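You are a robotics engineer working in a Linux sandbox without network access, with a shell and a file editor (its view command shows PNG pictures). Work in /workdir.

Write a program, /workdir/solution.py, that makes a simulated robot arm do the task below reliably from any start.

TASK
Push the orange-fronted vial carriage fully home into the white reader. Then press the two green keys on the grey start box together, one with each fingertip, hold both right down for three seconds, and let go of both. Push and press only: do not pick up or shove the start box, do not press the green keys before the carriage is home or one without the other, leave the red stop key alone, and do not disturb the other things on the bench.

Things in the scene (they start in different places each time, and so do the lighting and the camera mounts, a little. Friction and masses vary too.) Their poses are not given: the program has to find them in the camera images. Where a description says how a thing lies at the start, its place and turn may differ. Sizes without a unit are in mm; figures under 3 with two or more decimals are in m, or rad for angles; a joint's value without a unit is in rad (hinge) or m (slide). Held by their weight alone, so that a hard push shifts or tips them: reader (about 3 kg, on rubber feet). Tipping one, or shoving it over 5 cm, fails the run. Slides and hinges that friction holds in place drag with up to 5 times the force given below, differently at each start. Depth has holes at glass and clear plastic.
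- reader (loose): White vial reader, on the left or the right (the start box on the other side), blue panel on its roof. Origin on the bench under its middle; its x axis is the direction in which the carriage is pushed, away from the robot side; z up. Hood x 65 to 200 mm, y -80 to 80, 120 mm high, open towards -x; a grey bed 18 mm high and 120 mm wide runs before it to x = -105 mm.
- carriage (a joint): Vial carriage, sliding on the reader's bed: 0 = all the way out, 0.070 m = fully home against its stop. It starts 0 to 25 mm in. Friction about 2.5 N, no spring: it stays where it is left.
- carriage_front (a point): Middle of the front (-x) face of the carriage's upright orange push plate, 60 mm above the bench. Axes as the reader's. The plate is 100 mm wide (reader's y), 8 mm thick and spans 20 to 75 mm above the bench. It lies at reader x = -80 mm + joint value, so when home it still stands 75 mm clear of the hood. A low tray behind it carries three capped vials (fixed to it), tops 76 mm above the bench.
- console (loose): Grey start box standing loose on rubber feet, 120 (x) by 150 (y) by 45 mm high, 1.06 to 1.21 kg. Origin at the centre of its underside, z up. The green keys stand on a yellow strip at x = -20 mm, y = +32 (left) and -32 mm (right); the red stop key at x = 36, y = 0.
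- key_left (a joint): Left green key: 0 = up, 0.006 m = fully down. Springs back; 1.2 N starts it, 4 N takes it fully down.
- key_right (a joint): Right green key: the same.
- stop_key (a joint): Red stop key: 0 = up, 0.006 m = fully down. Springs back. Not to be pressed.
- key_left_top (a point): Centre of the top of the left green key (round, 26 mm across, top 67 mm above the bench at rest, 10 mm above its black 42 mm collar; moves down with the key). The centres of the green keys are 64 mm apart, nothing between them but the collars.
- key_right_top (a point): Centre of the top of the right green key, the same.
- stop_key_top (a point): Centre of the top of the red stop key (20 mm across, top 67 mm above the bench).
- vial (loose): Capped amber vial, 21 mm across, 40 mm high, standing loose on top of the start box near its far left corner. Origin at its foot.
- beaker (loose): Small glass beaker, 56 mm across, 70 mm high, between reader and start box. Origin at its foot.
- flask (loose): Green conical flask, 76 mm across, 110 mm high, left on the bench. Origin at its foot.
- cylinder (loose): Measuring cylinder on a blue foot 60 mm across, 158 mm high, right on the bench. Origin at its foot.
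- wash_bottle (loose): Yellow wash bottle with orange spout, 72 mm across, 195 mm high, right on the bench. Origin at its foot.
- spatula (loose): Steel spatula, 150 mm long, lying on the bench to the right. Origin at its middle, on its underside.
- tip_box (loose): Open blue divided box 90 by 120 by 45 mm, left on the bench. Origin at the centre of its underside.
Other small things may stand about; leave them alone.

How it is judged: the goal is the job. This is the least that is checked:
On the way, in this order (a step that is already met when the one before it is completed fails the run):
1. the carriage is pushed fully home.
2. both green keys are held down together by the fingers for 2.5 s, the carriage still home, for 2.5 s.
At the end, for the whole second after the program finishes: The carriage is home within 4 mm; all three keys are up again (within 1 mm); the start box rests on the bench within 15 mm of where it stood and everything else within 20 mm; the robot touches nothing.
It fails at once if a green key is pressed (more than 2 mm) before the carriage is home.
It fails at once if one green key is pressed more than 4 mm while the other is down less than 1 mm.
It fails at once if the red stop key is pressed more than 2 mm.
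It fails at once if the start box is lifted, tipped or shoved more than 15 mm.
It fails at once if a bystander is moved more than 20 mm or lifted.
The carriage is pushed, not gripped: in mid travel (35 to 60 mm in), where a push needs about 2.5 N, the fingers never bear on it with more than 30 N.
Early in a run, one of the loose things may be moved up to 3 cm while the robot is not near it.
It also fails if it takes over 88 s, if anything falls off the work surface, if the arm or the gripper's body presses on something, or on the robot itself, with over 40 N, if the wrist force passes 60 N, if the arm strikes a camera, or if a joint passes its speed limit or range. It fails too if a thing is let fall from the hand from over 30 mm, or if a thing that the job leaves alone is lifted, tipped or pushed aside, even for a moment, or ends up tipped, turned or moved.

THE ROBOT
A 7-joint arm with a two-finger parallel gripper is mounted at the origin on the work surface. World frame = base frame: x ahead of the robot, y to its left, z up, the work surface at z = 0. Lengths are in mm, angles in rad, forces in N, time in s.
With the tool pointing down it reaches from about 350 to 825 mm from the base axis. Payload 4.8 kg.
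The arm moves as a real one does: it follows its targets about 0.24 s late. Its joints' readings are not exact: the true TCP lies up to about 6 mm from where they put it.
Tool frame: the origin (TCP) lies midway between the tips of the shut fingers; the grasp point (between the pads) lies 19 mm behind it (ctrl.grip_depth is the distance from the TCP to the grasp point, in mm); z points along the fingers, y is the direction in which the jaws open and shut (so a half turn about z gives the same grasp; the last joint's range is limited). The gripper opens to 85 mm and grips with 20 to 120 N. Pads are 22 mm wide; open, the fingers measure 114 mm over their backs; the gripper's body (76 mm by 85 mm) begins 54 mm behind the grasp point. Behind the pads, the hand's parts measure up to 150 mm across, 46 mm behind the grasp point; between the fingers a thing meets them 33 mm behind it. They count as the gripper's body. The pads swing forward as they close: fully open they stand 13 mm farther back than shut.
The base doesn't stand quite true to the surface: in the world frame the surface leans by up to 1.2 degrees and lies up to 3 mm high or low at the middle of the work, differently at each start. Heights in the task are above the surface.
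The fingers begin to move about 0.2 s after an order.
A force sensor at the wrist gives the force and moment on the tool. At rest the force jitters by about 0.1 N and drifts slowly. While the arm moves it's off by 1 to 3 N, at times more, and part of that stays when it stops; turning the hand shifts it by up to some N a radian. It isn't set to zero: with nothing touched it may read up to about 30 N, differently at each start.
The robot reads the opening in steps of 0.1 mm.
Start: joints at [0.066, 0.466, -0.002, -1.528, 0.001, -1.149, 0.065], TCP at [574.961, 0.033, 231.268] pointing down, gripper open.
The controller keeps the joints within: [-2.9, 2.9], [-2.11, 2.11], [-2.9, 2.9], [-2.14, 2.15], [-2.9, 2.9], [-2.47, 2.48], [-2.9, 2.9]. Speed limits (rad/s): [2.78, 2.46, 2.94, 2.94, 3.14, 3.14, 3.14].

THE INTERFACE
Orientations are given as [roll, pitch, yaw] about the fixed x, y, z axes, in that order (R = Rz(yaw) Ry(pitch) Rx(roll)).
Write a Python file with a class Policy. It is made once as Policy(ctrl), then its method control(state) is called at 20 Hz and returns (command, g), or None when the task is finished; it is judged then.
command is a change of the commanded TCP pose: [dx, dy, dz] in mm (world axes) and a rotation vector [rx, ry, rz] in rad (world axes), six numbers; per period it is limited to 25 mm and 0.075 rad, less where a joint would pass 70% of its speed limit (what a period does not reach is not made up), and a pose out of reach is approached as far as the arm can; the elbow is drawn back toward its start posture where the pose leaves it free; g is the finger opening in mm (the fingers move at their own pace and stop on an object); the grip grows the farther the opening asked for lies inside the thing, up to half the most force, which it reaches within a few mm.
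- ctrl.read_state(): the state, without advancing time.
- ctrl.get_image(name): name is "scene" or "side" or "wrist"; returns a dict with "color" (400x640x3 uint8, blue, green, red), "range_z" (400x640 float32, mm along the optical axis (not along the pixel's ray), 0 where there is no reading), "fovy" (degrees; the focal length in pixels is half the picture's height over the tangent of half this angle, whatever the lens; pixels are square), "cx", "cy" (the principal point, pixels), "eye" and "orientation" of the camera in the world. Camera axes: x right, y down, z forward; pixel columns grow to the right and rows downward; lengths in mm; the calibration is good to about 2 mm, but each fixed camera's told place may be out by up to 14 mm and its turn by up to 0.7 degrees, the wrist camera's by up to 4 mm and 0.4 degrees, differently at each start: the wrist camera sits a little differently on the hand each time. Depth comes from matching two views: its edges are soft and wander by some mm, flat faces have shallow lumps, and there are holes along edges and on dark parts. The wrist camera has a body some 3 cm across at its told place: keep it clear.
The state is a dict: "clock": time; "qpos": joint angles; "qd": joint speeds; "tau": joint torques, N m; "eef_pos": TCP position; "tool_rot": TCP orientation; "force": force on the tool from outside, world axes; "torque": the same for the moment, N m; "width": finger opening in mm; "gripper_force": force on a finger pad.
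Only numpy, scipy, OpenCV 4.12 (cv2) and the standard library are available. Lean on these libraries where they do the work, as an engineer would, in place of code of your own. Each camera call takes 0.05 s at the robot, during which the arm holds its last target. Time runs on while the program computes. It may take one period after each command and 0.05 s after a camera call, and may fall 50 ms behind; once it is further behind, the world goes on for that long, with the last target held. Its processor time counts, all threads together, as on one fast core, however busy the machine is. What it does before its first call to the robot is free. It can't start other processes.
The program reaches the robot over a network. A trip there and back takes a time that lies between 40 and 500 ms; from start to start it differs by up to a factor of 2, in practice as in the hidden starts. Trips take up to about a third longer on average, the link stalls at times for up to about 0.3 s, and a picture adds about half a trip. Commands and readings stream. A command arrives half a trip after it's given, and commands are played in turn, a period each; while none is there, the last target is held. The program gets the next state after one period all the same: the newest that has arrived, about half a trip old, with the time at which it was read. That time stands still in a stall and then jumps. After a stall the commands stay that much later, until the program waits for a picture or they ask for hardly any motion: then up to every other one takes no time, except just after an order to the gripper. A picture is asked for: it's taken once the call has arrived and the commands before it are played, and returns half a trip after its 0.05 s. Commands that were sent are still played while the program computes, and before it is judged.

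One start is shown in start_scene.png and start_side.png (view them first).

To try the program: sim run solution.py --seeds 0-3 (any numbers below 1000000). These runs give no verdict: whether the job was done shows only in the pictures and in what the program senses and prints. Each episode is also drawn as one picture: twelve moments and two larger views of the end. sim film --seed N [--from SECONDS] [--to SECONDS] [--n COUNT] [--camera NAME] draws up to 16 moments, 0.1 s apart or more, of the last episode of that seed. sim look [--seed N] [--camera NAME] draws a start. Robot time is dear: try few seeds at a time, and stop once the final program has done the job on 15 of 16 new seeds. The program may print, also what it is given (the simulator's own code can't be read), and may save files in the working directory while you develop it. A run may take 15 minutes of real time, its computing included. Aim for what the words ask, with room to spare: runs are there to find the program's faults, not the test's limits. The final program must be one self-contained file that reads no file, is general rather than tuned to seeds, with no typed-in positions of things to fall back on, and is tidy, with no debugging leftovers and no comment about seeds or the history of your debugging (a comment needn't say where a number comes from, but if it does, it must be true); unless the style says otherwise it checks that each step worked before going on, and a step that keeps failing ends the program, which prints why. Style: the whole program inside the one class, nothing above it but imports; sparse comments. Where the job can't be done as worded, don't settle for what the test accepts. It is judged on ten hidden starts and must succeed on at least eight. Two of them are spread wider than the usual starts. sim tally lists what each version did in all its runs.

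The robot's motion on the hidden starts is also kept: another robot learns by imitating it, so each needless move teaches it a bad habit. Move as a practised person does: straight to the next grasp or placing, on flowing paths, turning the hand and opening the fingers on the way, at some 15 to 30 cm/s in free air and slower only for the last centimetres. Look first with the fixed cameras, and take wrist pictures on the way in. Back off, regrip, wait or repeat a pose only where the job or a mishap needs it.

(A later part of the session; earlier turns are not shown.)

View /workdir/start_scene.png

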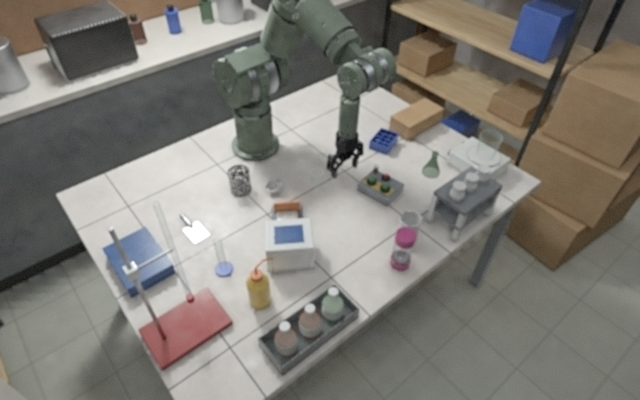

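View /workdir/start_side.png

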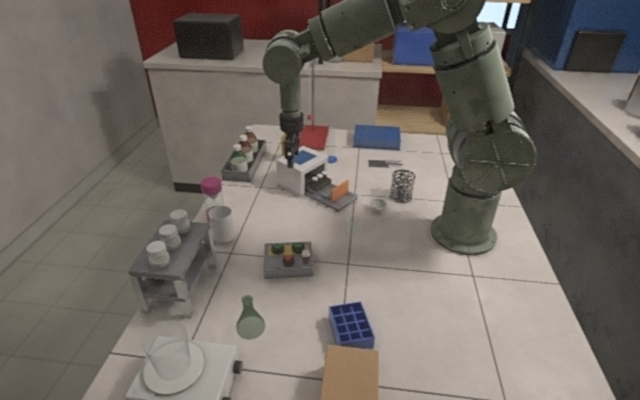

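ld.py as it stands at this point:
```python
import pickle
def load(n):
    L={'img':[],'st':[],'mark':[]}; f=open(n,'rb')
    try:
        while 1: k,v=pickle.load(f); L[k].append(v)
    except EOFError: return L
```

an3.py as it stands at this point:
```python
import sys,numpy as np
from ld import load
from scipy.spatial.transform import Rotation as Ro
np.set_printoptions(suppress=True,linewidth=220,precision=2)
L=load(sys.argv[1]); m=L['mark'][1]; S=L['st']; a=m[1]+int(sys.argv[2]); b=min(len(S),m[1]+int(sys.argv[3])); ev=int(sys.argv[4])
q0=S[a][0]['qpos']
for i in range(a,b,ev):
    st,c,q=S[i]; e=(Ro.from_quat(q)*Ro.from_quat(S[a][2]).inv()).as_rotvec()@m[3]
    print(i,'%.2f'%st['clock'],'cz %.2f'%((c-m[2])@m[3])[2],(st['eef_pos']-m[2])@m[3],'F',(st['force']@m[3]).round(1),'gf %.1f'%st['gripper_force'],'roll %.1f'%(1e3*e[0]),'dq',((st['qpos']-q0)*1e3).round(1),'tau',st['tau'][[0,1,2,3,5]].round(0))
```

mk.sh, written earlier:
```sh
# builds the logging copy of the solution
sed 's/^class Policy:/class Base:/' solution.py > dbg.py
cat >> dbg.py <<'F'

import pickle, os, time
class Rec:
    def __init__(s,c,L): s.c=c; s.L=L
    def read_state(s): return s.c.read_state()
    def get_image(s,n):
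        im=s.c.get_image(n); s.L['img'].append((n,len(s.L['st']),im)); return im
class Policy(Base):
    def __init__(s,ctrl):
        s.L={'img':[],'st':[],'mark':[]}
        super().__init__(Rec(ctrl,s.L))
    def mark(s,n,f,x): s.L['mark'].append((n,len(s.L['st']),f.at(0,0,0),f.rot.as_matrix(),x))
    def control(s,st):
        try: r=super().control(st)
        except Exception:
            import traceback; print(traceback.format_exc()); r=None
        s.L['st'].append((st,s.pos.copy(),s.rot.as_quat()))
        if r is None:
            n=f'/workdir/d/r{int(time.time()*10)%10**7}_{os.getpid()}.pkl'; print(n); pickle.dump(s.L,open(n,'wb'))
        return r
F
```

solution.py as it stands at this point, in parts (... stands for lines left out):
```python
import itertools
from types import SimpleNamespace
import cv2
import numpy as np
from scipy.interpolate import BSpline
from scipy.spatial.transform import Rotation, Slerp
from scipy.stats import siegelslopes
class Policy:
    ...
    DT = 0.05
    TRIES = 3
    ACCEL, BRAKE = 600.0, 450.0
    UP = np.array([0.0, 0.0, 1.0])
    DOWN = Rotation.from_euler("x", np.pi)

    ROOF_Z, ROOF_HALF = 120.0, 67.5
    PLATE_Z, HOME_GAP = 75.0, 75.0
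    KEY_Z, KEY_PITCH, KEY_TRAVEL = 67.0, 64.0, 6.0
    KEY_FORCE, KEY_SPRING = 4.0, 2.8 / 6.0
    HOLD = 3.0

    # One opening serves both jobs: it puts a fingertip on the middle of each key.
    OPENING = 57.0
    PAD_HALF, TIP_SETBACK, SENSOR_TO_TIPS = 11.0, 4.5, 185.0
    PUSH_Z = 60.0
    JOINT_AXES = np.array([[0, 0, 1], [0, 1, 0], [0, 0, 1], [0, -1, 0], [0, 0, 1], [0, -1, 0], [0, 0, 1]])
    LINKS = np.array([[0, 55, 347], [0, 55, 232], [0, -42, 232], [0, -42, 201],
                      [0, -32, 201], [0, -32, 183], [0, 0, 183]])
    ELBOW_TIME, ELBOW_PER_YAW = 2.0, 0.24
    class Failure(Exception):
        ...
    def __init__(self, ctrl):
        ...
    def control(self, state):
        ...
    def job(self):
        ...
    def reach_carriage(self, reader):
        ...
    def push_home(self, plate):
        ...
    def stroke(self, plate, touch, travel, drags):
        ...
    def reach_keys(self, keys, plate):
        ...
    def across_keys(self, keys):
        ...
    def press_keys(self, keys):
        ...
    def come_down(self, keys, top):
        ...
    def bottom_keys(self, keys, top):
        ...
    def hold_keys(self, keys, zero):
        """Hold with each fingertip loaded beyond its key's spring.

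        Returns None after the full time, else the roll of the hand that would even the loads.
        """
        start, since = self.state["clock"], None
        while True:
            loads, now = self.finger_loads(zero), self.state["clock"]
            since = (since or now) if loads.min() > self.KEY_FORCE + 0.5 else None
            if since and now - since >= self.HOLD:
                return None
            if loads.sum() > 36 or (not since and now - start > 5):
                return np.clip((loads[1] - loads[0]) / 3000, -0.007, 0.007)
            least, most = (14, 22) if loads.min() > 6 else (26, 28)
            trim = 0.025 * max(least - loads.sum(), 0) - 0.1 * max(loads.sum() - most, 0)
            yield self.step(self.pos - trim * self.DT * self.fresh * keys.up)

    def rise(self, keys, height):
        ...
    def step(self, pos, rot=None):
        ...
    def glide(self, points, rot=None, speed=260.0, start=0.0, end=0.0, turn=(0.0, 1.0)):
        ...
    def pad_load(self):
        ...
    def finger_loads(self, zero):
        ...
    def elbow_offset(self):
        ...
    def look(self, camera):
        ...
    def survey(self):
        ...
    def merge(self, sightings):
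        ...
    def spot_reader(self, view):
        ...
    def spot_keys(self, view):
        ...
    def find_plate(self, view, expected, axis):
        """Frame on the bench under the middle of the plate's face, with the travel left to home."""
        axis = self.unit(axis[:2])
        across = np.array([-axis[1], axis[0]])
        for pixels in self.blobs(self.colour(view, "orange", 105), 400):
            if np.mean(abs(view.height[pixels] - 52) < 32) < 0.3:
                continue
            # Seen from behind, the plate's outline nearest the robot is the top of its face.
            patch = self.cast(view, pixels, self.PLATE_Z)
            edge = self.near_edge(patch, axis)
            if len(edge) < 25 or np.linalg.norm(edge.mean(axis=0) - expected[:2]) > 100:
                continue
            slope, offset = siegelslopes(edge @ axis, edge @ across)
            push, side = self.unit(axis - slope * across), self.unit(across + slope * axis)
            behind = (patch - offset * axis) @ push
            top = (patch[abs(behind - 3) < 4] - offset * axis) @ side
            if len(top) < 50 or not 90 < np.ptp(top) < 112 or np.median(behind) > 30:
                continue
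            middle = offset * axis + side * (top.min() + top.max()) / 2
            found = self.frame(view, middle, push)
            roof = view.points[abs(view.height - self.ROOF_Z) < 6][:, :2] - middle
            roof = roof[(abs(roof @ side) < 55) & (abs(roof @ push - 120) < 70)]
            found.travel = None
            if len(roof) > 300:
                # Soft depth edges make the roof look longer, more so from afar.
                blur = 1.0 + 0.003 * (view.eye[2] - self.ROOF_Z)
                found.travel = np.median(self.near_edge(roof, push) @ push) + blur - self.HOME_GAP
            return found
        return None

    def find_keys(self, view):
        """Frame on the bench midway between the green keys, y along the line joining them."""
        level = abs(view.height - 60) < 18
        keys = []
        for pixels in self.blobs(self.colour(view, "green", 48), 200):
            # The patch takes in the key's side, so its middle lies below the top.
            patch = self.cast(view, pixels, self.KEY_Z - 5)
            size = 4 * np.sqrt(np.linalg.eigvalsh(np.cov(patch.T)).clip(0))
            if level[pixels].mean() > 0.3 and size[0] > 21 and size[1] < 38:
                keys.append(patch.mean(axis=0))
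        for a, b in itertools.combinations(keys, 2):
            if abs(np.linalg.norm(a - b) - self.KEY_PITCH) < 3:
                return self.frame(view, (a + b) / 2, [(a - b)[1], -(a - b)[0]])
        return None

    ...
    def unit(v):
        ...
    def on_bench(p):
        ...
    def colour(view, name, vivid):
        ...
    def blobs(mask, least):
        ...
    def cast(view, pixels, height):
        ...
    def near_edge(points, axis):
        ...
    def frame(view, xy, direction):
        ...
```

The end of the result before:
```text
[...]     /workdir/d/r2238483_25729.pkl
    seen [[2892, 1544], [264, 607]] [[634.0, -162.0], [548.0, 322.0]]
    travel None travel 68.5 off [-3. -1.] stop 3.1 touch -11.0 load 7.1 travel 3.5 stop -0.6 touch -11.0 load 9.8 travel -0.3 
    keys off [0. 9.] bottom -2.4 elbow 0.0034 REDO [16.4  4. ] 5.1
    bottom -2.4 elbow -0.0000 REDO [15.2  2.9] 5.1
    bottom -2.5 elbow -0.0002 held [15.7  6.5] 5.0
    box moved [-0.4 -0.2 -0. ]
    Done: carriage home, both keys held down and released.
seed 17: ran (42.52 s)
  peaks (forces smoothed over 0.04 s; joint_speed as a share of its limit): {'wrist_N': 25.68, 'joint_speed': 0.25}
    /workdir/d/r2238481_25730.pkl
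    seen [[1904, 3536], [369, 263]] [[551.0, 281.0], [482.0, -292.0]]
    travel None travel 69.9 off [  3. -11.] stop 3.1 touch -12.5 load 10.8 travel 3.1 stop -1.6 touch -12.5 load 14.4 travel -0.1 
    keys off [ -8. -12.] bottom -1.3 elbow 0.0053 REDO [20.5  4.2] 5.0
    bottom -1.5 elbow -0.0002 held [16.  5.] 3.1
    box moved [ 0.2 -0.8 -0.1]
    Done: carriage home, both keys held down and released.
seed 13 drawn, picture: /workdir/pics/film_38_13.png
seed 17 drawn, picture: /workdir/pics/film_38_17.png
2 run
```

```bash
cd /workdir; sed -i 's/trim = 0.025 \*/trim = 0.035 */' solution.py; sim run solution.py --seeds 100-107 | grep -v printed
```

```text
seed 100: ran (19.83 s)
  peaks (forces smoothed over 0.04 s; joint_speed as a share of its limit): {'wrist_N': 29.68, 'joint_speed': 0.49}
    Done: carriage home, both keys held down and released.
seed 101: ran (24.01 s)
  peaks (forces smoothed over 0.04 s; joint_speed as a share of its limit): {'wrist_N': 24.54, 'joint_speed': 0.55}
    Done: carriage home, both keys held down and released.
seed 102: ran (29.45 s)
  peaks (forces smoothed over 0.04 s; joint_speed as a share of its limit): {'wrist_N': 39.02, 'joint_speed': 0.44}
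    Done: carriage home, both keys held down and released.
seed 103: ran (20.32 s)
  peaks (forces smoothed over 0.04 s; joint_speed as a share of its limit): {'wrist_N': 33.36, 'joint_speed': 0.28}
    Done: carriage home, both keys held down and released.
seed 104: ran (23.5 s)
  peaks (forces smoothed over 0.04 s; joint_speed as a share of its limit): {'wrist_N': 27.01, 'joint_speed': 0.23}
    Done: carriage home, both keys held down and released.
seed 105: ran (20.77 s)
  peaks (forces smoothed over 0.04 s; joint_speed as a share of its limit): {'wrist_N': 26.3, 'joint_speed': 0.21}
    Done: carriage home, both keys held down and released.
seed 106: ran (7.51 s)
  peaks (forces smoothed over 0.04 s; joint_speed as a share of its limit): {'wrist_N': 26.35, 'joint_speed': 0.15}
    Stopped: the carriage was lost from view after the push
seed 107: ran (19.83 s)
  peaks (forces smoothed over 0.04 s; joint_speed as a share of its limit): {'wrist_N': 26.54, 'joint_speed': 0.4}
    Done: carriage home, both keys held down and released.
seed 100 drawn, picture: /workdir/pics/film_46_100.png
seed 101 drawn, picture: /workdir/pics/film_46_101.png
seed 102 drawn, picture: /workdir/pics/film_46_102.png
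seed 103 drawn, picture: /workdir/pics/film_46_103.png
seed 104 drawn, picture: /workdir/pics/film_46_104.png
seed 105 drawn, picture: /workdir/pics/film_46_105.png
seed 106 drawn, picture: /workdir/pics/film_46_106.png
seed 107 drawn, picture: /workdir/pics/film_46_107.png
8 run
```

```bash
cd /workdir; sh mk.sh; sim run dbg.py --seeds 102,106 | grep -v -e printed -e drawn
```

View /workdir/pics/film_46_106.png

```text
seed 102: ran (29.45 s)
  peaks (forces smoothed over 0.04 s; joint_speed as a share of its limit): {'wrist_N': 39.02, 'joint_speed': 0.44}
    /workdir/d/r2240674_1558.pkl
    seen [[2104, 2238], [397, 215]] [[632.0, 131.0], [473.0, -273.0]]
    travel 52.5 off [-1.  2.] stop -2.7 touch -11.0 load 6.7 travel 0.6 
    keys off [-7. -1.] bottom 4.6 elbow 0.0079 REDO [ 4.5 19.3] 5.0
    bottom 4.6 elbow 0.0008 held [14.1  8. ] 3.9
    Done: carriage home, both keys held down and released.
seed 106: ran (7.51 s)
  peaks (forces smoothed over 0.04 s; joint_speed as a share of its limit): {'wrist_N': 26.35, 'joint_speed': 0.15}
    /workdir/d/r2240675_1560.pkl
    seen [[3080, 1088], [219, 495]] [[649.0, -227.0], [574.0, 231.0]]
    travel 46.3 off [-8.  3.] stop -0.8 touch -12.0 load 15.3 travel None Stopped: the carriage was lost from view after the push
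2 run
```

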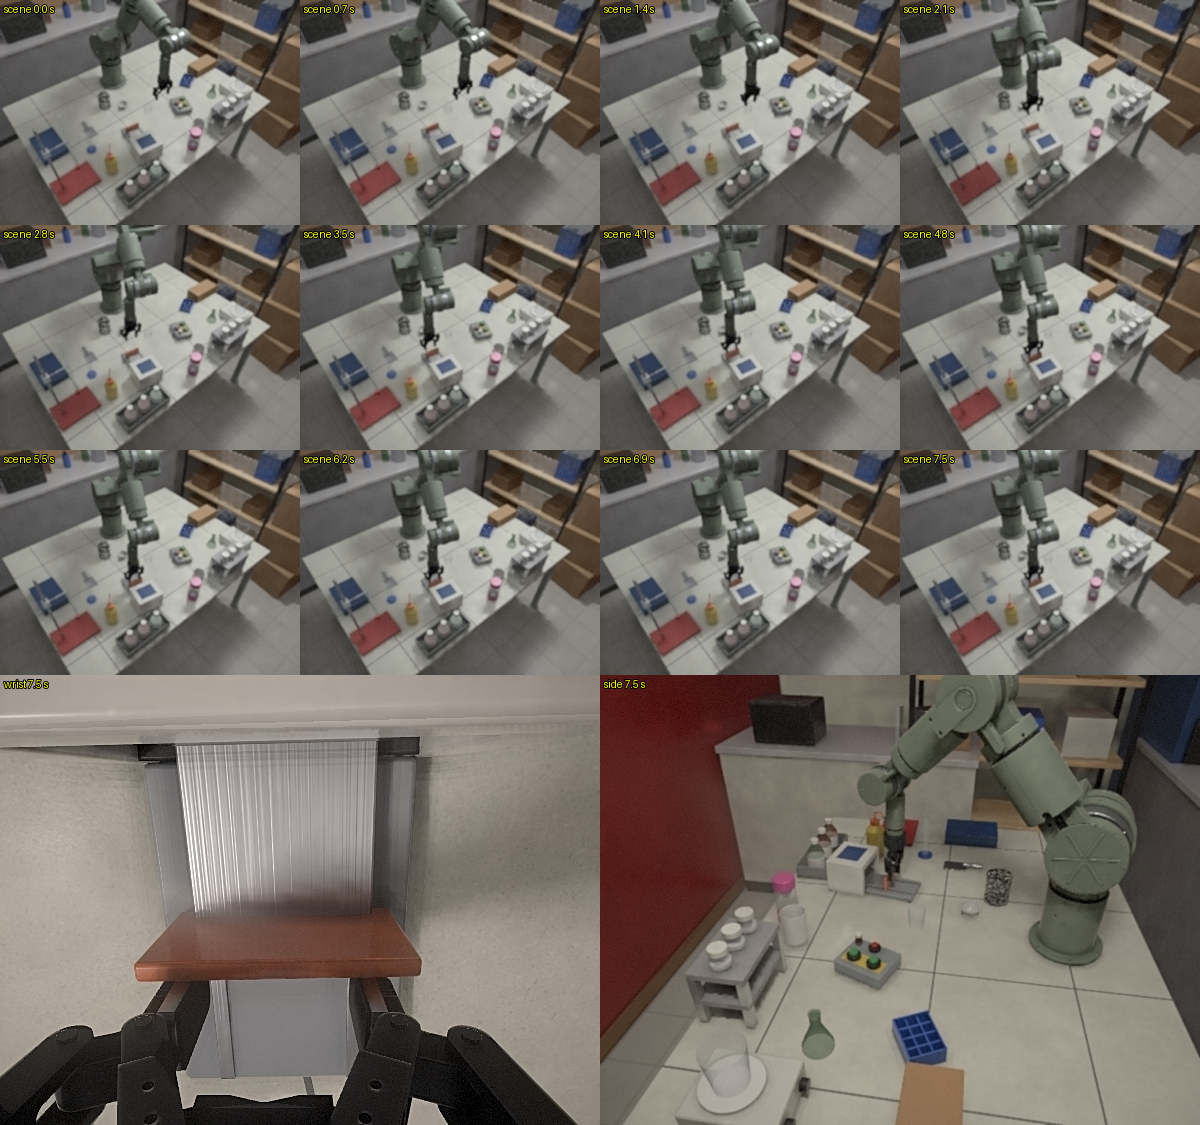

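```bash
cd /workdir; cat > an7.py <<'E'
import sys,glob,numpy as np,cv2,solution
from ld import load
class C:
    def read_state(s): return L['st'][0][0]
    def get_image(s,n): return s.im
done=set(); c=C(); T=[]
for f in sorted(glob.glob('d/r*'))[::-1]:
    try: L=load(f); L['mark'][0]
    except Exception: continue
    key=round(L['img'][0][2]['eye'][0],2)
    if key in done or '22384' in f or '22380' in f: continue
    done.add(key); p=solution.Policy(c); c.im=L['img'][3][2]; v=p.look('wrist'); M=L['mark'][0]
    o=[]
    for t in (105,85,70):
        m=p.colour(v,'orange',t); px=next(p.blobs(m,400)); o.append(round(np.ptp(p.cast(v,px,75)@M[3][:2,1])))
    r=p.find_plate(v,M[2]+60*M[3][:,0],M[3][:,0])
    px=next(p.blobs(p.colour(v,'orange',70),400)); h=v.hsv[px].astype(float)
    print(f,o,r and r.travel,np.percentile(h[:,0],[5,95]),np.percentile(h[:,1],[5,50]),np.percentile(h[:,2],[5,50]))
    sl=np.s_[180:350:2,120:480:2]
    T.append(np.hstack([c.im['color'][sl]]+[cv2.merge([p.colour(v,'orange',t)[sl].astype('u1')*255]*3) for t in (105,80)]))
T+=[T[0]*0]*(-len(T)%3); cv2.imwrite('pics/a.png',np.vstack([np.hstack(T[i:i+3]) for i in range(0,len(T),3)]))
E
python3 an7.py; python3 an3.py d/r2240674_1558.pkl 30 360 7 | cut -c1-110
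```

View /workdir/pics/a.png

```text
d/r2240675_1560.pkl [79, 98, 98] None [3. 7.] [ 65. 100.] [63. 92.]
d/r2240674_1558.pkl [99, 99, 99] 0.585875342280076 [ 8. 10.] [ 94. 129.] [ 89. 122.]
d/r2236633_17861.pkl [97, 97, 98] -0.8459778320839604 [5. 8.] [ 86. 123.] [61. 92.]
d/r2236621_17858.pkl [98, 98, 99] 0.11086850137289161 [7. 9.] [ 88. 132.] [ 75. 122.]
d/r2236588_17855.pkl [98, 99, 99] 0.26501577156875555 [ 8. 10.] [ 89. 117.] [ 82. 117.]
d/r2236580_17852.pkl [98, 98, 98] -0.45613471407997963 [ 9. 11.] [ 87. 108.] [ 74. 112.]
d/r2236165_16940.pkl [98, 98, 99] 0.30444376751876234 [7. 9.] [ 78. 125.] [58. 86.]
d/r2236162_16939.pkl [97, 98, 98] -0.13925933920211264 [7. 9.] [102. 134.] [58. 88.]
d/r2236160_16941.pkl [98, 98, 99] -0.0759209115092574 [ 8. 11.] [ 83. 113.] [ 95. 128.]
d/r2236158_16937.pkl [98, 98, 99] -0.31190489556149714 [ 9. 11.] [ 89. 126.] [ 68. 100.]
d/r2234298_12802.pkl [99, 99, 99] 0.5408805768755371 [ 8. 11.] [ 77. 141.] [ 66. 131.]
d/r2233940_12529.pkl [97, 97, 97] -1.430376930049448 [6. 9.] [ 93. 133.] [52.15 92.  ]
d/r2233940_12528.pkl [98, 98, 98] -0.3903382104272879 [ 6. 10.] [ 75. 138.] [ 83. 138.]
d/r2233940_12527.pkl [97, 98, 98] -0.6583470195425605 [6. 9.] [ 75. 113.] [60. 91.]
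d/r2233940_12526.pkl [98, 98, 98] -0.17888066142540993 [ 8. 10.] [ 90. 126.] [54. 85.]
d/r2233021_9974.pkl [97, 97, 98] -0.5441450913952934 [ 8. 10.] [ 92. 129.] [64. 95.]
d/r2233021_9972.pkl [98, 98, 98] -0.06535513244213575 [ 9. 11.] [ 97. 120.] [58. 90.]
174 10.15 cz 74.05 [ 0.15  2.07 82.61] F [ 5.1  1.8 -0.7] gf 0.0 roll 0.0 dq [0. 0. 0. 0. 0. 0. 0.] tau [-26. 
181 10.49 cz 68.95 [-0.29  0.44 75.32] F [5.  1.8 0.4] gf 0.0 roll 0.0 dq [-26.    0.7  36.4 -16.1 -32.7  15.4
188 10.84 cz 64.42 [-0.6  -0.01 69.42] F [5.3 1.8 0.1] gf 0.0 roll 0.0 dq [ -48.6    0.7   68.2  -30.3  -59.5 
195 11.20 cz 62.76 [ 0.91  0.75 67.76] F [ 4.8  2.1 -0.2] gf 0.0 roll 0.0 dq [ -53.2    0.7   75.1  -35.   -66
202 11.54 cz 61.75 [ 0.99  0.74 64.36] F [8.3 5.8 4. ] gf 2.2 roll 0.0 dq [ -53.2    6.6   75.2  -35.6  -66.  
209 11.73 cz 61.45 [ 0.96  0.63 63.23] F [7.9 5.8 5. ] gf 2.7 roll 0.0 dq [ -53.2    8.8   75.2  -35.5  -66.  
216 12.21 cz 60.92 [ 0.99  0.67 62.44] F [6.4 5.7 5.7] gf 3.1 roll 0.0 dq [ -53.2   10.2   75.2  -35.6  -66.  
223 12.57 cz 60.48 [ 1.04  0.65 61.93] F [5.7 6.  6.2] gf 3.3 roll 0.0 dq [ -53.2   11.1   75.2  -35.5  -66.  
230 12.94 cz 60.21 [ 1.02  0.66 61.35] F [5.1 6.6 6.8] gf 3.6 roll 0.0 dq [ -53.2   12.2   75.3  -35.6  -66.  
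237 13.28 cz 59.97 [ 1.04  0.64 61.02] F [4.8 6.7 7.1] gf 3.7 roll 0.0 dq [ -53.2   12.8   75.2  -35.6  -66.  
244 13.65 cz 59.77 [ 1.02  0.61 60.82] F [ 3.5  6.9 12.1] gf 6.1 roll 0.0 dq [ -53.2   13.2   75.2  -35.6  -66
251 14.00 cz 59.63 [ 1.04  0.68 60.72] F [ 2.7  6.7 16.7] gf 8.5 roll 0.0 dq [ -53.2   13.4   75.3  -35.5  -66
258 14.30 cz 59.56 [ 1.08  0.66 60.7 ] F [ 2.1  6.6 19.8] gf 10.1 roll 0.0 dq [ -53.2   13.4   75.2  -35.5  -6
265 14.70 cz 59.52 [ 1.07  0.61 60.61] F [ 1.5  6.6 23.1] gf 11.7 roll 0.0 dq [ -53.2   13.6   75.2  -35.5  -6
272 15.05 cz 59.52 [ 1.12  0.5  60.61] F [-0.7 11.3 24.3] gf 12.3 roll 0.0 dq [ -53.2   13.6   74.9  -35.5  -6
279 15.38 cz 59.51 [ 1.1   0.55 60.6 ] F [-0.8 11.2 24.7] gf 12.5 roll 0.0 dq [ -53.1   13.6   75.   -35.5  -6
286 15.75 cz 59.50 [ 1.11  0.53 60.6 ] F [-0.6 11.4 24.7] gf 12.5 roll 0.0 dq [ -53.2   13.6   75.   -35.5  -6
293 16.09 cz 59.49 [ 1.11  0.54 60.62] F [-0.6 11.4 24.7] gf 12.5 roll 0.0 dq [ -53.2   13.6   75.   -35.5  -6
300 16.43 cz 59.47 [ 1.18  0.41 60.64] F [-1.6 15.8 23.2] gf 11.8 roll 0.0 dq [ -53.1   13.7   74.7  -35.5  -6
307 16.80 cz 59.44 [ 1.16  0.42 60.63] F [-1.5 15.7 23.3] gf 11.8 roll 0.0 dq [ -53.1   13.6   74.7  -35.5  -6
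314 17.15 cz 59.41 [ 1.18  0.41 60.66] F [-1.5 15.7 23.3] gf 11.8 roll 0.0 dq [ -53.2   13.6   74.7  -35.5  -6
321 17.48 cz 59.38 [ 1.15  0.38 60.63] F [-1.6 15.8 23.3] gf 11.8 roll 0.0 dq [ -53.2   13.6   74.7  -35.5  -6
328 17.84 cz 59.35 [ 1.2   0.38 60.65] F [-0.6 15.1 23. ] gf 11.7 roll 0.0 dq [ -53.2   13.6   74.7  -35.5  -6
335 18.18 cz 59.32 [ 1.15  0.42 60.62] F [-0.6 15.1 23. ] gf 11.7 roll 0.0 dq [ -53.1   13.7   74.7  -35.5  -6
342 18.55 cz 68.30 [ 1.2   0.4  60.62] F [-2.5 16.4 24. ] gf 12.1 roll 0.0 dq [ -53.1   13.7   74.1  -35.5  -6
349 18.90 cz 76.50 [ 1.1   0.3  60.82] F [ 8.9 17.4 14.1] gf 7.3 roll 0.0 dq [ -52.7   13.4   73.7  -35.3  -64
356 19.25 cz 75.50 [-2.66 -4.06 71.55] F [ 5.2  1.2 -0.9] gf 0.0 roll 0.2 dq [ -50.7   -4.9   67.8  -34.7  -64
363 19.60 cz 68.50 [-0.09  0.04 76.28] F [ 5.   2.  -0.5] gf 0.0 roll 4.7 dq [ -46.5  -10.    65.5  -27.5  -59
370 19.94 cz 67.50 [ 1.84  2.14 75.14] F [ 5.1  1.5 -0.5] gf 0.0 roll 4.9 dq [ -46.5   -8.2   65.6  -27.4  -55
377 20.27 cz 64.28 [ 2.47  0.94 69.28] F [ 5.1  1.7 -0.6] gf 0.0 roll 4.9 dq [ -50.4    2.3   66.6  -27.5  -54
384 20.65 cz 62.33 [ 0.89  0.51 66.9 ] F [5.5 1.5 0.7] gf 0.5 roll 4.9 dq [ -51.9    3.7   68.6  -32.6  -53.7 
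391 20.99 cz 61.80 [ 0.84  0.5  63.68] F [8.4 3.3 4.6] gf 2.5 roll 4.9 dq [ -52.1    9.    68.9  -33.6  -53.7 
398 21.34 cz 61.28 [ 0.85  0.47 62.99] F [7.9 3.8 5.2] gf 2.8 roll 4.9 dq [ -52.1   10.    69.   -34.2  -53.7 
405 21.69 cz 60.75 [ 0.86  0.49 62.45] F [7.4 4.5 5.8] gf 3.1 roll 4.9 dq [ -52.    10.9   69.   -34.3  -53.7 
412 22.03 cz 60.30 [ 0.89  0.46 61.95] F [7.  4.9 6. ] gf 3.3 roll 4.9 dq [ -52.1   11.8   69.   -34.5  -53.7 
419 22.40 cz 60.02 [ 0.85  0.6  61.45] F [9.3 0.9 6.6] gf 3.5 roll 4.9 dq [ -52.1   12.5   69.   -34.7  -53.  
426 22.75 cz 59.77 [ 0.85  0.55 61.12] F [8.8 1.5 7. ] gf 3.7 roll 4.9 dq [ -52.    13.1   69.   -34.8  -53.  
433 23.10 cz 59.53 [ 0.87  0.57 60.92] F [8.3 1.7 8.4] gf 4.4 roll 4.9 dq [ -52.1   13.5   69.   -34.8  -53.  
440 23.45 cz 59.35 [ 0.91  0.53 60.79] F [ 7.4  1.3 12. ] gf 6.1 roll 4.9 dq [ -52.1   13.7   69.   -34.8  -53
447 23.80 cz 59.20 [ 0.88  0.54 60.73] F [ 6.3  1.1 15.4] gf 7.9 roll 4.9 dq [ -52.1   13.8   69.   -34.9  -53
454 24.15 cz 59.10 [ 0.9   0.56 60.67] F [ 5.4  0.9 18.3] gf 9.4 roll 4.9 dq [ -52.1   13.9   69.   -34.8  -53
461 24.50 cz 59.09 [ 0.92  0.53 60.65] F [ 4.9  0.9 20.4] gf 10.5 roll 4.9 dq [ -52.1   14.    68.9  -34.8  -5
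468 24.82 cz 59.09 [ 0.93  0.57 60.66] F [ 4.7  0.8 21.1] gf 10.7 roll 4.9 dq [ -52.1   13.9   69.   -34.8  -5
475 25.20 cz 59.09 [ 0.93  0.59 60.64] F [ 4.7  0.8 21.3] gf 10.8 roll 4.9 dq [ -52.    14.    69.   -34.8  -5
482 25.53 cz 59.09 [ 0.94  0.56 60.66] F [ 4.7  0.9 21.4] gf 10.9 roll 4.9 dq [ -52.1   14.    68.9  -34.8  -5
489 25.90 cz 59.09 [ 0.92  0.57 60.65] F [ 4.7  0.9 21.5] gf 10.9 roll 4.9 dq [ -52.1   14.    69.   -34.8  -5
496 26.23 cz 59.09 [ 0.9   0.55 60.63] F [ 4.6  0.8 21.4] gf 11.0 roll 4.9 dq [ -52.1   14.    69.   -34.8  -5
503 26.60 cz 59.09 [ 0.92  0.63 60.67] F [ 4.7  0.7 21.6] gf 11.0 roll 4.9 dq [ -52.    13.9   69.   -34.8  -5
```

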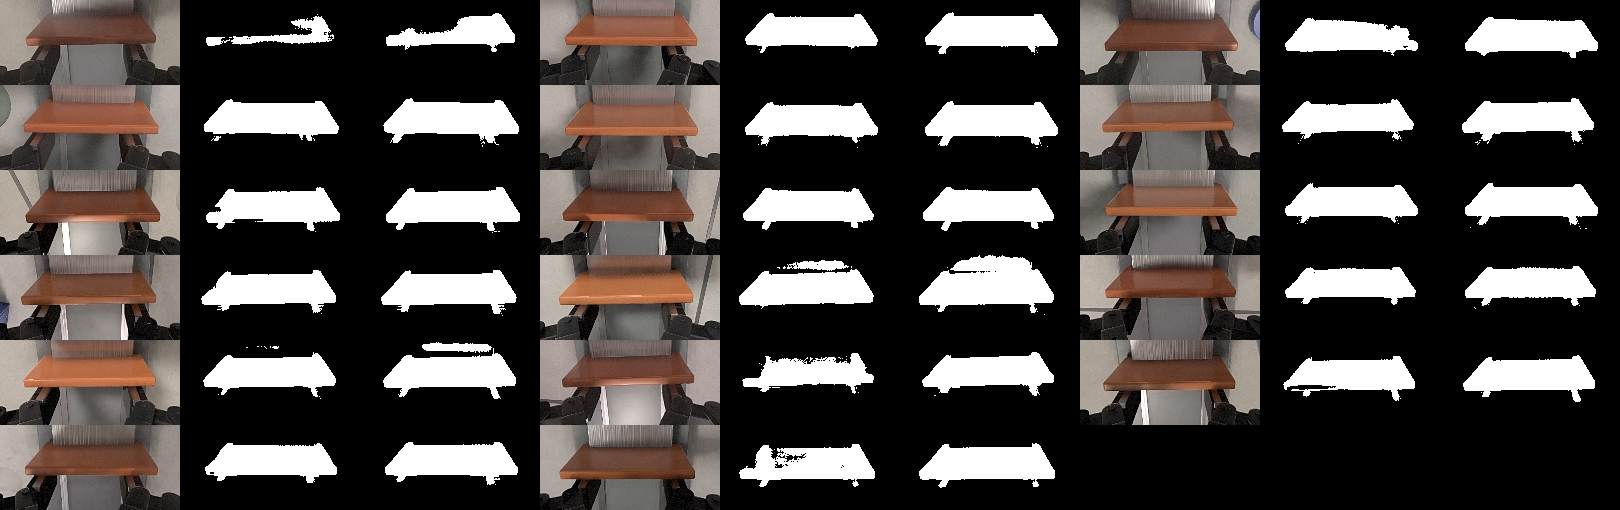

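```bash
cd /workdir; python3 - <<'E'
s=open('solution.py').read()
s=s.replace('''        for pixels in self.blobs(self.colour(view, "orange", 105), 400):
''','''        masks = (self.colour(view, "orange", vivid) for vivid in (78, 55, 110))
        for pixels in itertools.chain.from_iterable(self.blobs(mask, 400) for mask in masks):
''')
s=s.replace('''                # Soft depth edges make the roof look longer, more so from afar.
                blur = 1.0 + 0.003 * (view.eye[2] - self.ROOF_Z)
                found.travel = np.median(self.near_edge(roof, push) @ push) + blur - self.HOME_GAP
''','''                mouth = np.median(self.near_edge(roof, push) @ push) + self.EDGE_BLUR
                found.travel = mouth - self.HOME_GAP
''')
s=s.replace("    PLATE_Z, HOME_GAP = 75.0, 75.0\n","    PLATE_Z, HOME_GAP, EDGE_BLUR = 75.0, 75.0, 0.7\n")
s=s.replace('''        level = abs(view.height - 60) < 18
        keys = []
        for pixels in self.blobs(self.colour(view, "green", 48), 200):
            # The patch takes in the key's side, so its middle lies below the top.
            patch = self.cast(view, pixels, self.KEY_Z - 5)
            size = 4 * np.sqrt(np.linalg.eigvalsh(np.cov(patch.T)).clip(0))
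            if level[pixels].mean() > 0.3 and size[0] > 21 and size[1] < 38:
                keys.append(patch.mean(axis=0))
        for a, b in itertools.combinations(keys, 2):
            if abs(np.linalg.norm(a - b) - self.KEY_PITCH) < 3:
                return self.frame(view, (a + b) / 2, [(a - b)[1], -(a - b)[0]])
''','''        level = abs(view.height - 60) < 18
        for vivid in (48, 30, 70):
            keys = []
            for pixels in self.blobs(self.colour(view, "green", vivid), 200):
                # The patch takes in the key's side, so its middle lies below the top.
                patch = self.cast(view, pixels, self.KEY_Z - 5)
                size = 4 * np.sqrt(np.linalg.eigvalsh(np.cov(patch.T)).clip(0))
                if level[pixels].mean() > 0.3 and size[0] > 21 and size[1] < 38:
                    keys.append(patch.mean(axis=0))
            for a, b in itertools.combinations(keys, 2):
                if abs(np.linalg.norm(a - b) - self.KEY_PITCH) < 3:
                    return self.frame(view, (a + b) / 2, [(a - b)[1], -(a - b)[0]])
''')
open('solution.py','w').write(s)
E
cat > rp2.py <<'E'
import glob,numpy as np,solution
from ld import load
class C:
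    def read_state(s): return L['st'][0][0]
    def get_image(s,n): return s.im
done=set(); c=C()
for f in sorted(glob.glob('d/r*'))[::-1]:
    try: L=load(f); L['mark'][0]
    except Exception: continue
    key=round(L['img'][0][2]['eye'][0],2)
    if key in done or '22384' in f or '22380' in f: continue
    done.add(key); p=solution.Policy(c); M=L['mark'][0]; W=[]
    for n,i,im in L['img']:
        if n=='wrist': c.im=im; W.append(p.look(n))
    a=p.find_plate(W[0],M[2],M[3][:,0]); b=p.find_plate(W[1],M[2]+60*M[3][:,0],M[3][:,0])
    print(f,'travel %.1f after %.1f moved-travel %.1f'%(a.travel,b.travel,a.local(b.at(0,0,0))[0]-a.travel),len(W)>2 and bool(p.find_keys(W[2])))
E
python3 rp2.py; sim run solution.py --seeds 200-207 | grep -v -e printed -e drawn
```

```text
d/r2240675_1560.pkl travel 46.2 after -0.7 moved-travel 1.0 False
d/r2240674_1558.pkl travel 52.6 after 0.1 moved-travel -0.2 True
d/r2236633_17861.pkl travel 66.6 after -1.3 moved-travel 1.4 True
d/r2236621_17858.pkl travel 57.1 after 0.2 moved-travel 2.1 True
d/r2236588_17855.pkl travel 55.0 after 0.2 moved-travel -0.4 True
d/r2236580_17852.pkl travel 67.8 after -0.7 moved-travel 0.5 True
d/r2236165_16940.pkl travel 57.0 after -0.2 moved-travel 0.1 True
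d/r2236162_16939.pkl travel 53.7 after -0.6 moved-travel 1.3 True
d/r2236160_16941.pkl travel 68.5 after -0.6 moved-travel 1.2 True
d/r2236158_16937.pkl travel 70.3 after -0.4 moved-travel 1.0 True
d/r2234298_12802.pkl travel 66.4 after 0.3 moved-travel 0.2 True
d/r2233940_12529.pkl travel 59.2 after -1.5 moved-travel 1.2 True
d/r2233940_12528.pkl travel 60.6 after -0.5 moved-travel 1.0 True
d/r2233940_12527.pkl travel 52.5 after -0.9 moved-travel 1.0 True
d/r2233940_12526.pkl travel 49.2 after -0.4 moved-travel 0.9 True
d/r2233021_9974.pkl travel 62.3 after -1.0 moved-travel 2.6 True
d/r2233021_9972.pkl travel 60.3 after -0.6 moved-travel 0.6 True
seed 200: ran (21.34 s)
  peaks (forces smoothed over 0.04 s; joint_speed as a share of its limit): {'wrist_N': 25.38, 'joint_speed': 0.25}
    Done: carriage home, both keys held down and released.
seed 201: ran (23.32 s)
  peaks (forces smoothed over 0.04 s; joint_speed as a share of its limit): {'wrist_N': 25.08, 'joint_speed': 0.17}
    Done: carriage home, both keys held down and released.
seed 202: ran (23.67 s)
  peaks (forces smoothed over 0.04 s; joint_speed as a share of its limit): {'wrist_N': 27.39, 'joint_speed': 0.21}
    Done: carriage home, both keys held down and released.
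seed 203: ran (20.9 s)
  peaks (forces smoothed over 0.04 s; joint_speed as a share of its limit): {'wrist_N': 23.82, 'joint_speed': 0.17}
    Done: carriage home, both keys held down and released.
seed 204: ran (23.07 s)
  peaks (forces smoothed over 0.04 s; joint_speed as a share of its limit): {'wrist_N': 24.24, 'joint_speed': 0.18}
    Done: carriage home, both keys held down and released.
seed 205: ran (22.71 s)
  peaks (forces smoothed over 0.04 s; joint_speed as a share of its limit): {'wrist_N': 26.49, 'joint_speed': 0.23}
    Done: carriage home, both keys held down and released.
seed 206: ran (19.87 s)
  peaks (forces smoothed over 0.04 s; joint_speed as a share of its limit): {'wrist_N': 28.06, 'joint_speed': 0.28}
    Done: carriage home, both keys held down and released.
seed 207: ran (21.57 s)
  peaks (forces smoothed over 0.04 s; joint_speed as a share of its limit): {'wrist_N': 33.02, 'joint_speed': 0.16}
    Done: carriage home, both keys held down and released.
8 run
```

```bash
cd /workdir; sim run solution.py --seeds 208-215 | grep -v -e printed -e drawn; python3 - <<'E'
import cv2,glob,numpy as np
T=[]
for s in range(200,216):
    f=sorted(glob.glob(f'/workdir/pics/film_*_{s}.png'))[-1]; im=cv2.imread(f)[675:]; T.append(cv2.resize(im,None,fx=.75,fy=.75,interpolation=3))
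for k in (0,8): cv2.imwrite(f'/workdir/pics/end{k}.png',np.vstack([np.hstack(T[k+i:k+i+2]) for i in range(0,8,2)]))
E
sim film --seed 205 --from 0 --to 22.7 --n 16 --camera wrist; sim tally
```

View /workdir/pics/end0.png

View /workdir/pics/end8.png

```text
seed 208: ran (20.38 s)
  peaks (forces smoothed over 0.04 s; joint_speed as a share of its limit): {'wrist_N': 21.93, 'joint_speed': 0.32}
    Done: carriage home, both keys held down and released.
seed 209: ran (22.29 s)
  peaks (forces smoothed over 0.04 s; joint_speed as a share of its limit): {'wrist_N': 23.77, 'joint_speed': 0.27}
    Done: carriage home, both keys held down and released.
seed 210: ran (20.5 s)
  peaks (forces smoothed over 0.04 s; joint_speed as a share of its limit): {'wrist_N': 30.13, 'joint_speed': 0.17}
    Done: carriage home, both keys held down and released.
seed 211: ran (19.35 s)
  peaks (forces smoothed over 0.04 s; joint_speed as a share of its limit): {'wrist_N': 22.58, 'joint_speed': 0.16}
    Done: carriage home, both keys held down and released.
seed 212: ran (21.97 s)
  peaks (forces smoothed over 0.04 s; joint_speed as a share of its limit): {'wrist_N': 22.49, 'joint_speed': 0.3}
    Done: carriage home, both keys held down and released.
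seed 213: ran (19.81 s)
  peaks (forces smoothed over 0.04 s; joint_speed as a share of its limit): {'wrist_N': 30.38, 'joint_speed': 0.18}
    Done: carriage home, both keys held down and released.
seed 214: ran (20.71 s)
  peaks (forces smoothed over 0.04 s; joint_speed as a share of its limit): {'wrist_N': 27.06, 'joint_speed': 0.18}
    Done: carriage home, both keys held down and released.
seed 215: ran (24.62 s)
  peaks (forces smoothed over 0.04 s; joint_speed as a share of its limit): {'wrist_N': 27.97, 'joint_speed': 0.43}
    Done: carriage home, both keys held down and released.
8 run
picture: /workdir/pics/part_2_205.png
versions 1-1: 6 runs
version 2, dbg.py: 2 runs, on seeds 0-1; peak wrist force 60 N, highest fall 0 mm, largest shift of a thing to be left alone 0 mm
version 3, dbg.py: 3 runs, on seeds 0-2; peak wrist force 60 N, highest fall 0 mm, largest shift of a thing to be left alone 0 mm
version 4, dbg.py: 1 runs, on seeds 2; peak wrist force 60 N, highest fall 0 mm, largest shift of a thing to be left alone 0 mm
version 5, dbg.py: 4 runs, on seeds 0-3; peak wrist force 60 N, highest fall 0 mm, largest shift of a thing to be left alone 0 mm
version 6, dbg.py: 4 runs, on seeds 0-3; peak wrist force 38 N, highest fall 0 mm, largest shift of a thing to be left alone 0 mm
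version 7, dbg.py: 6 runs, on seeds 0,3-7; peak wrist force 44 N, highest fall 0 mm, largest shift of a thing to be left alone 0 mm
version 8, dbg.py: 8 runs, on seeds 6,10-16; peak wrist force 36 N, highest fall 0 mm, largest shift of a thing to be left alone 0 mm
version 9, fault.py: 2 runs, on seeds 13,17; peak wrist force 16 N, highest fall 0 mm, largest shift of a thing to be left alone 0 mm
version 10, fault.py: 2 runs, on seeds 13,17; peak wrist force 28 N, highest fall 0 mm, largest shift of a thing to be left alone 0 mm
version 11, solution.py: 8 runs, on seeds 100-107; peak wrist force 39 N, highest fall 0 mm, largest shift of a thing to be left alone 0 mm
version 12, dbg.py: 2 runs, on seeds 102,106; peak wrist force 39 N, highest fall 0 mm, largest shift of a thing to be left alone 0 mm
version 13, solution.py as it stands: 16 runs, on seeds 200-215; peak wrist force 33 N, highest fall 0 mm, largest shift of a thing to be left alone 0 mm
```

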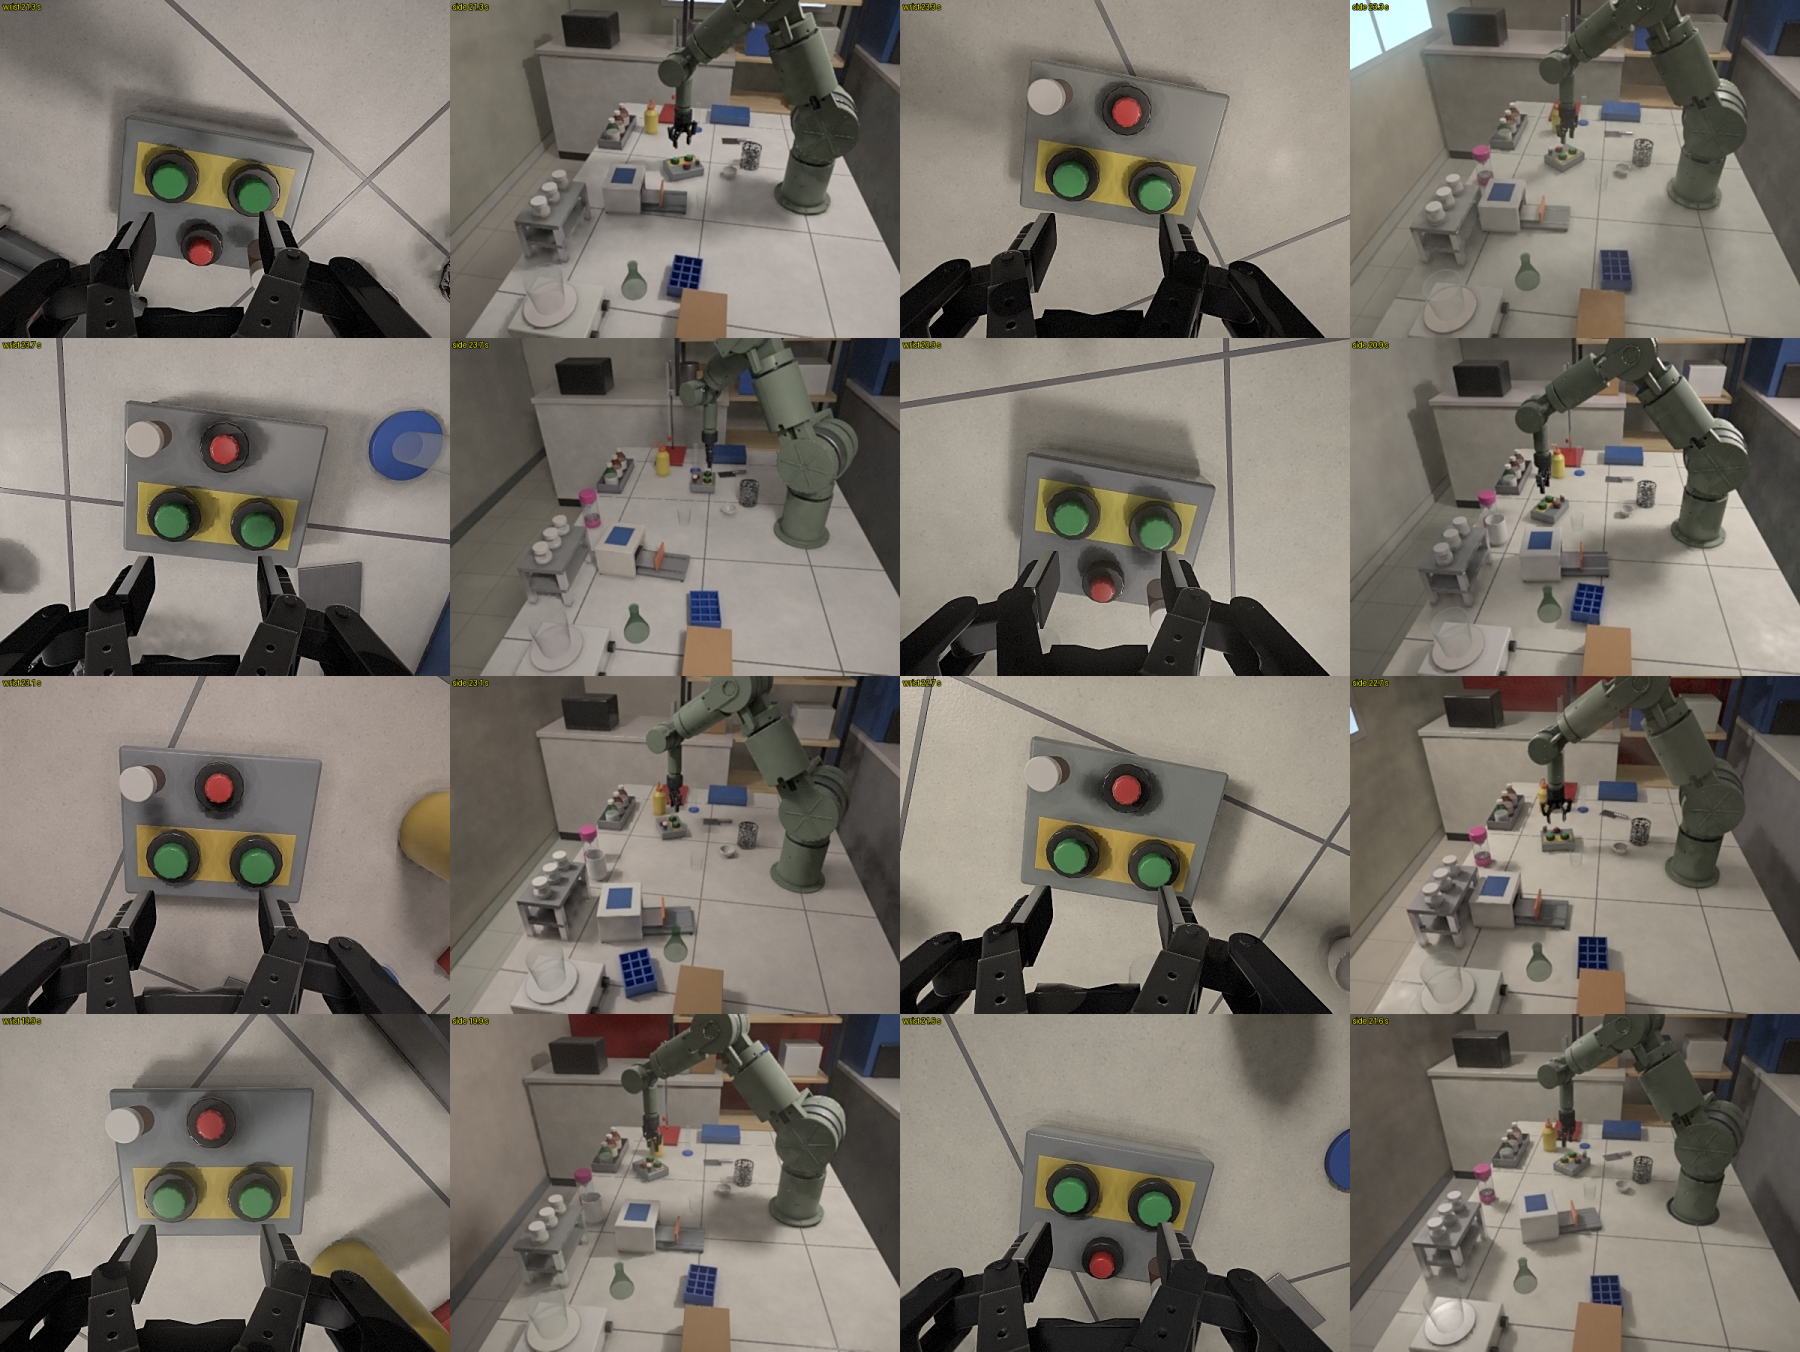

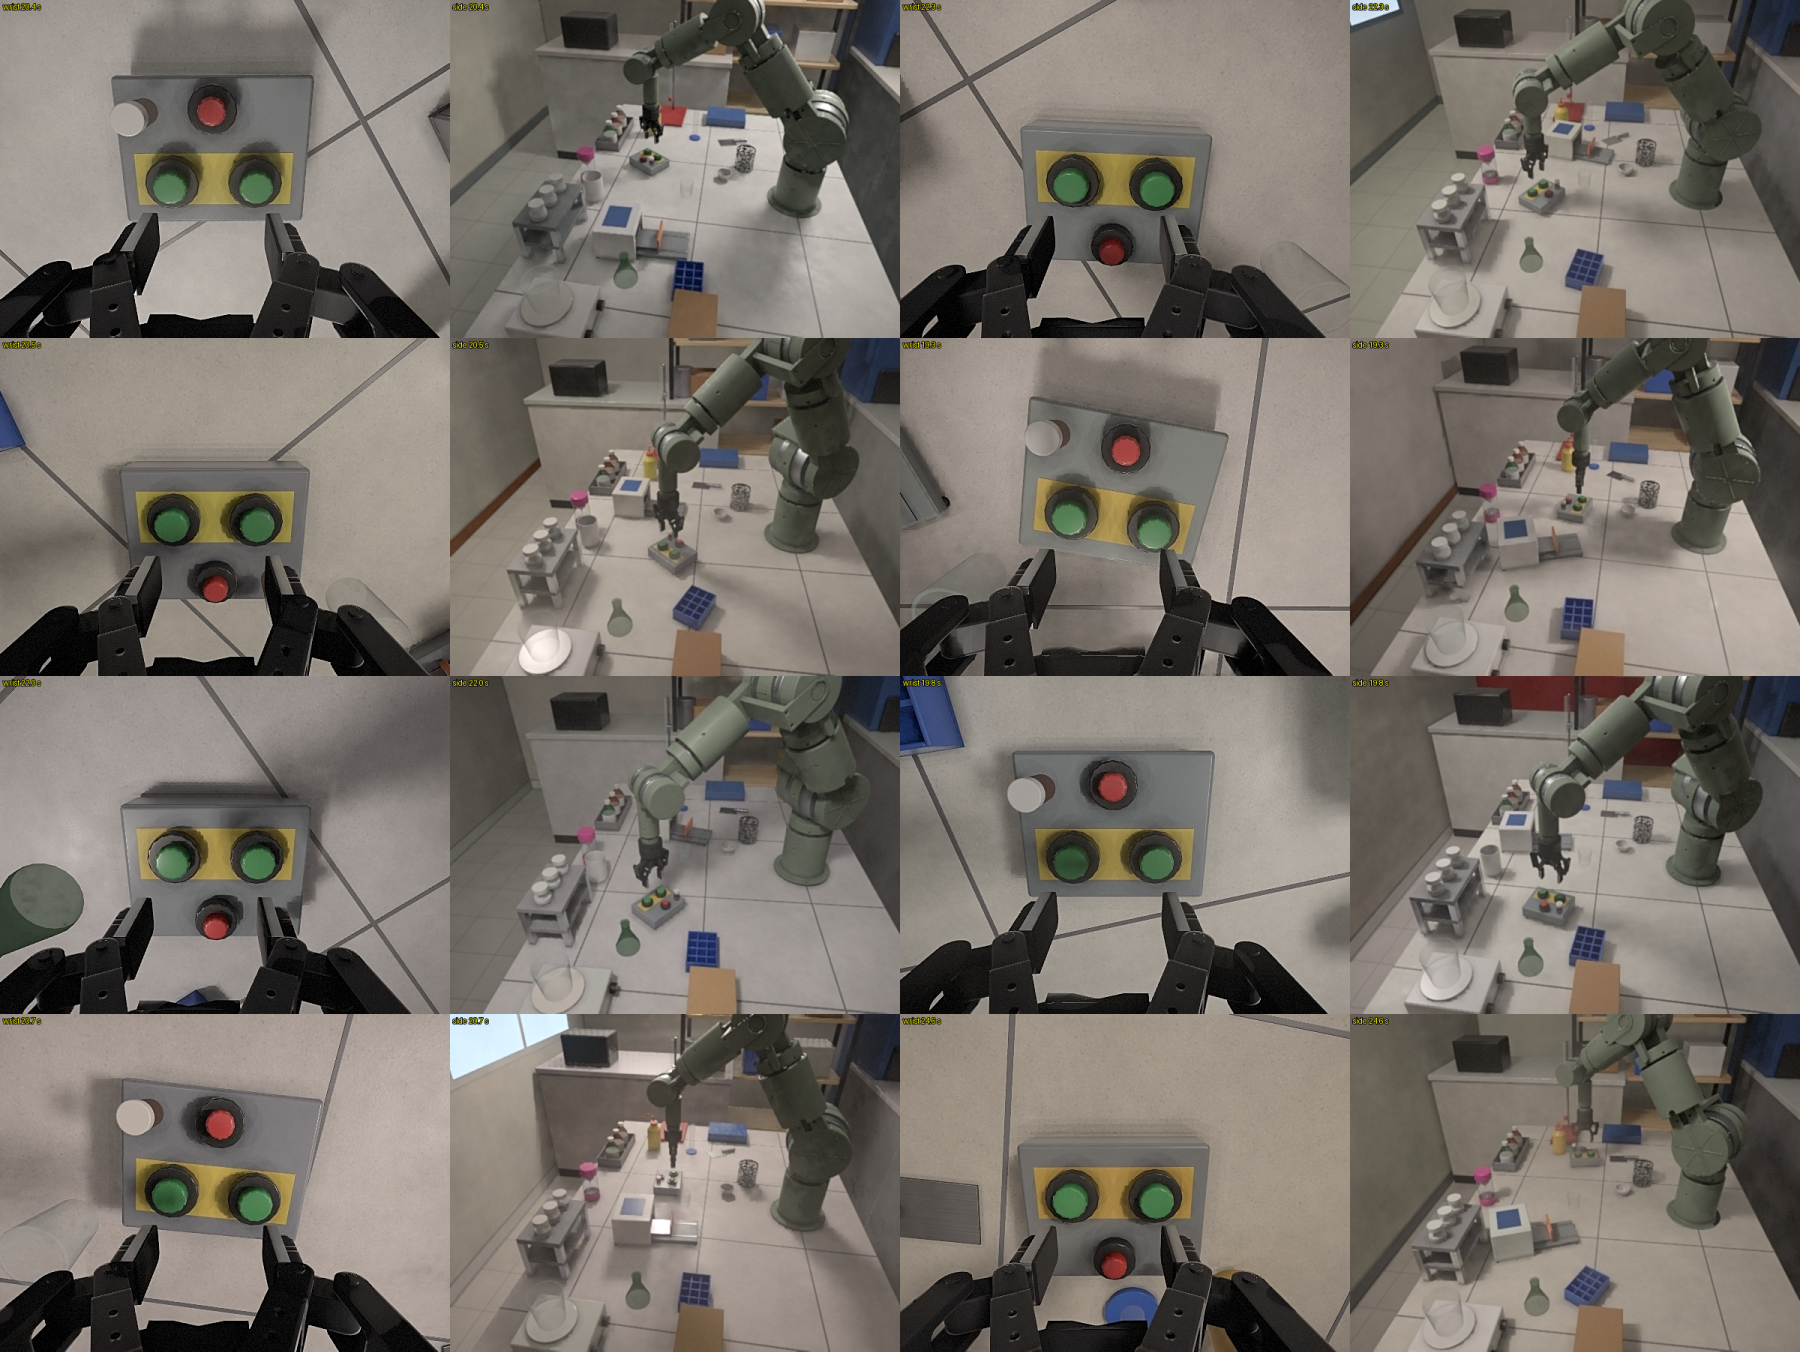

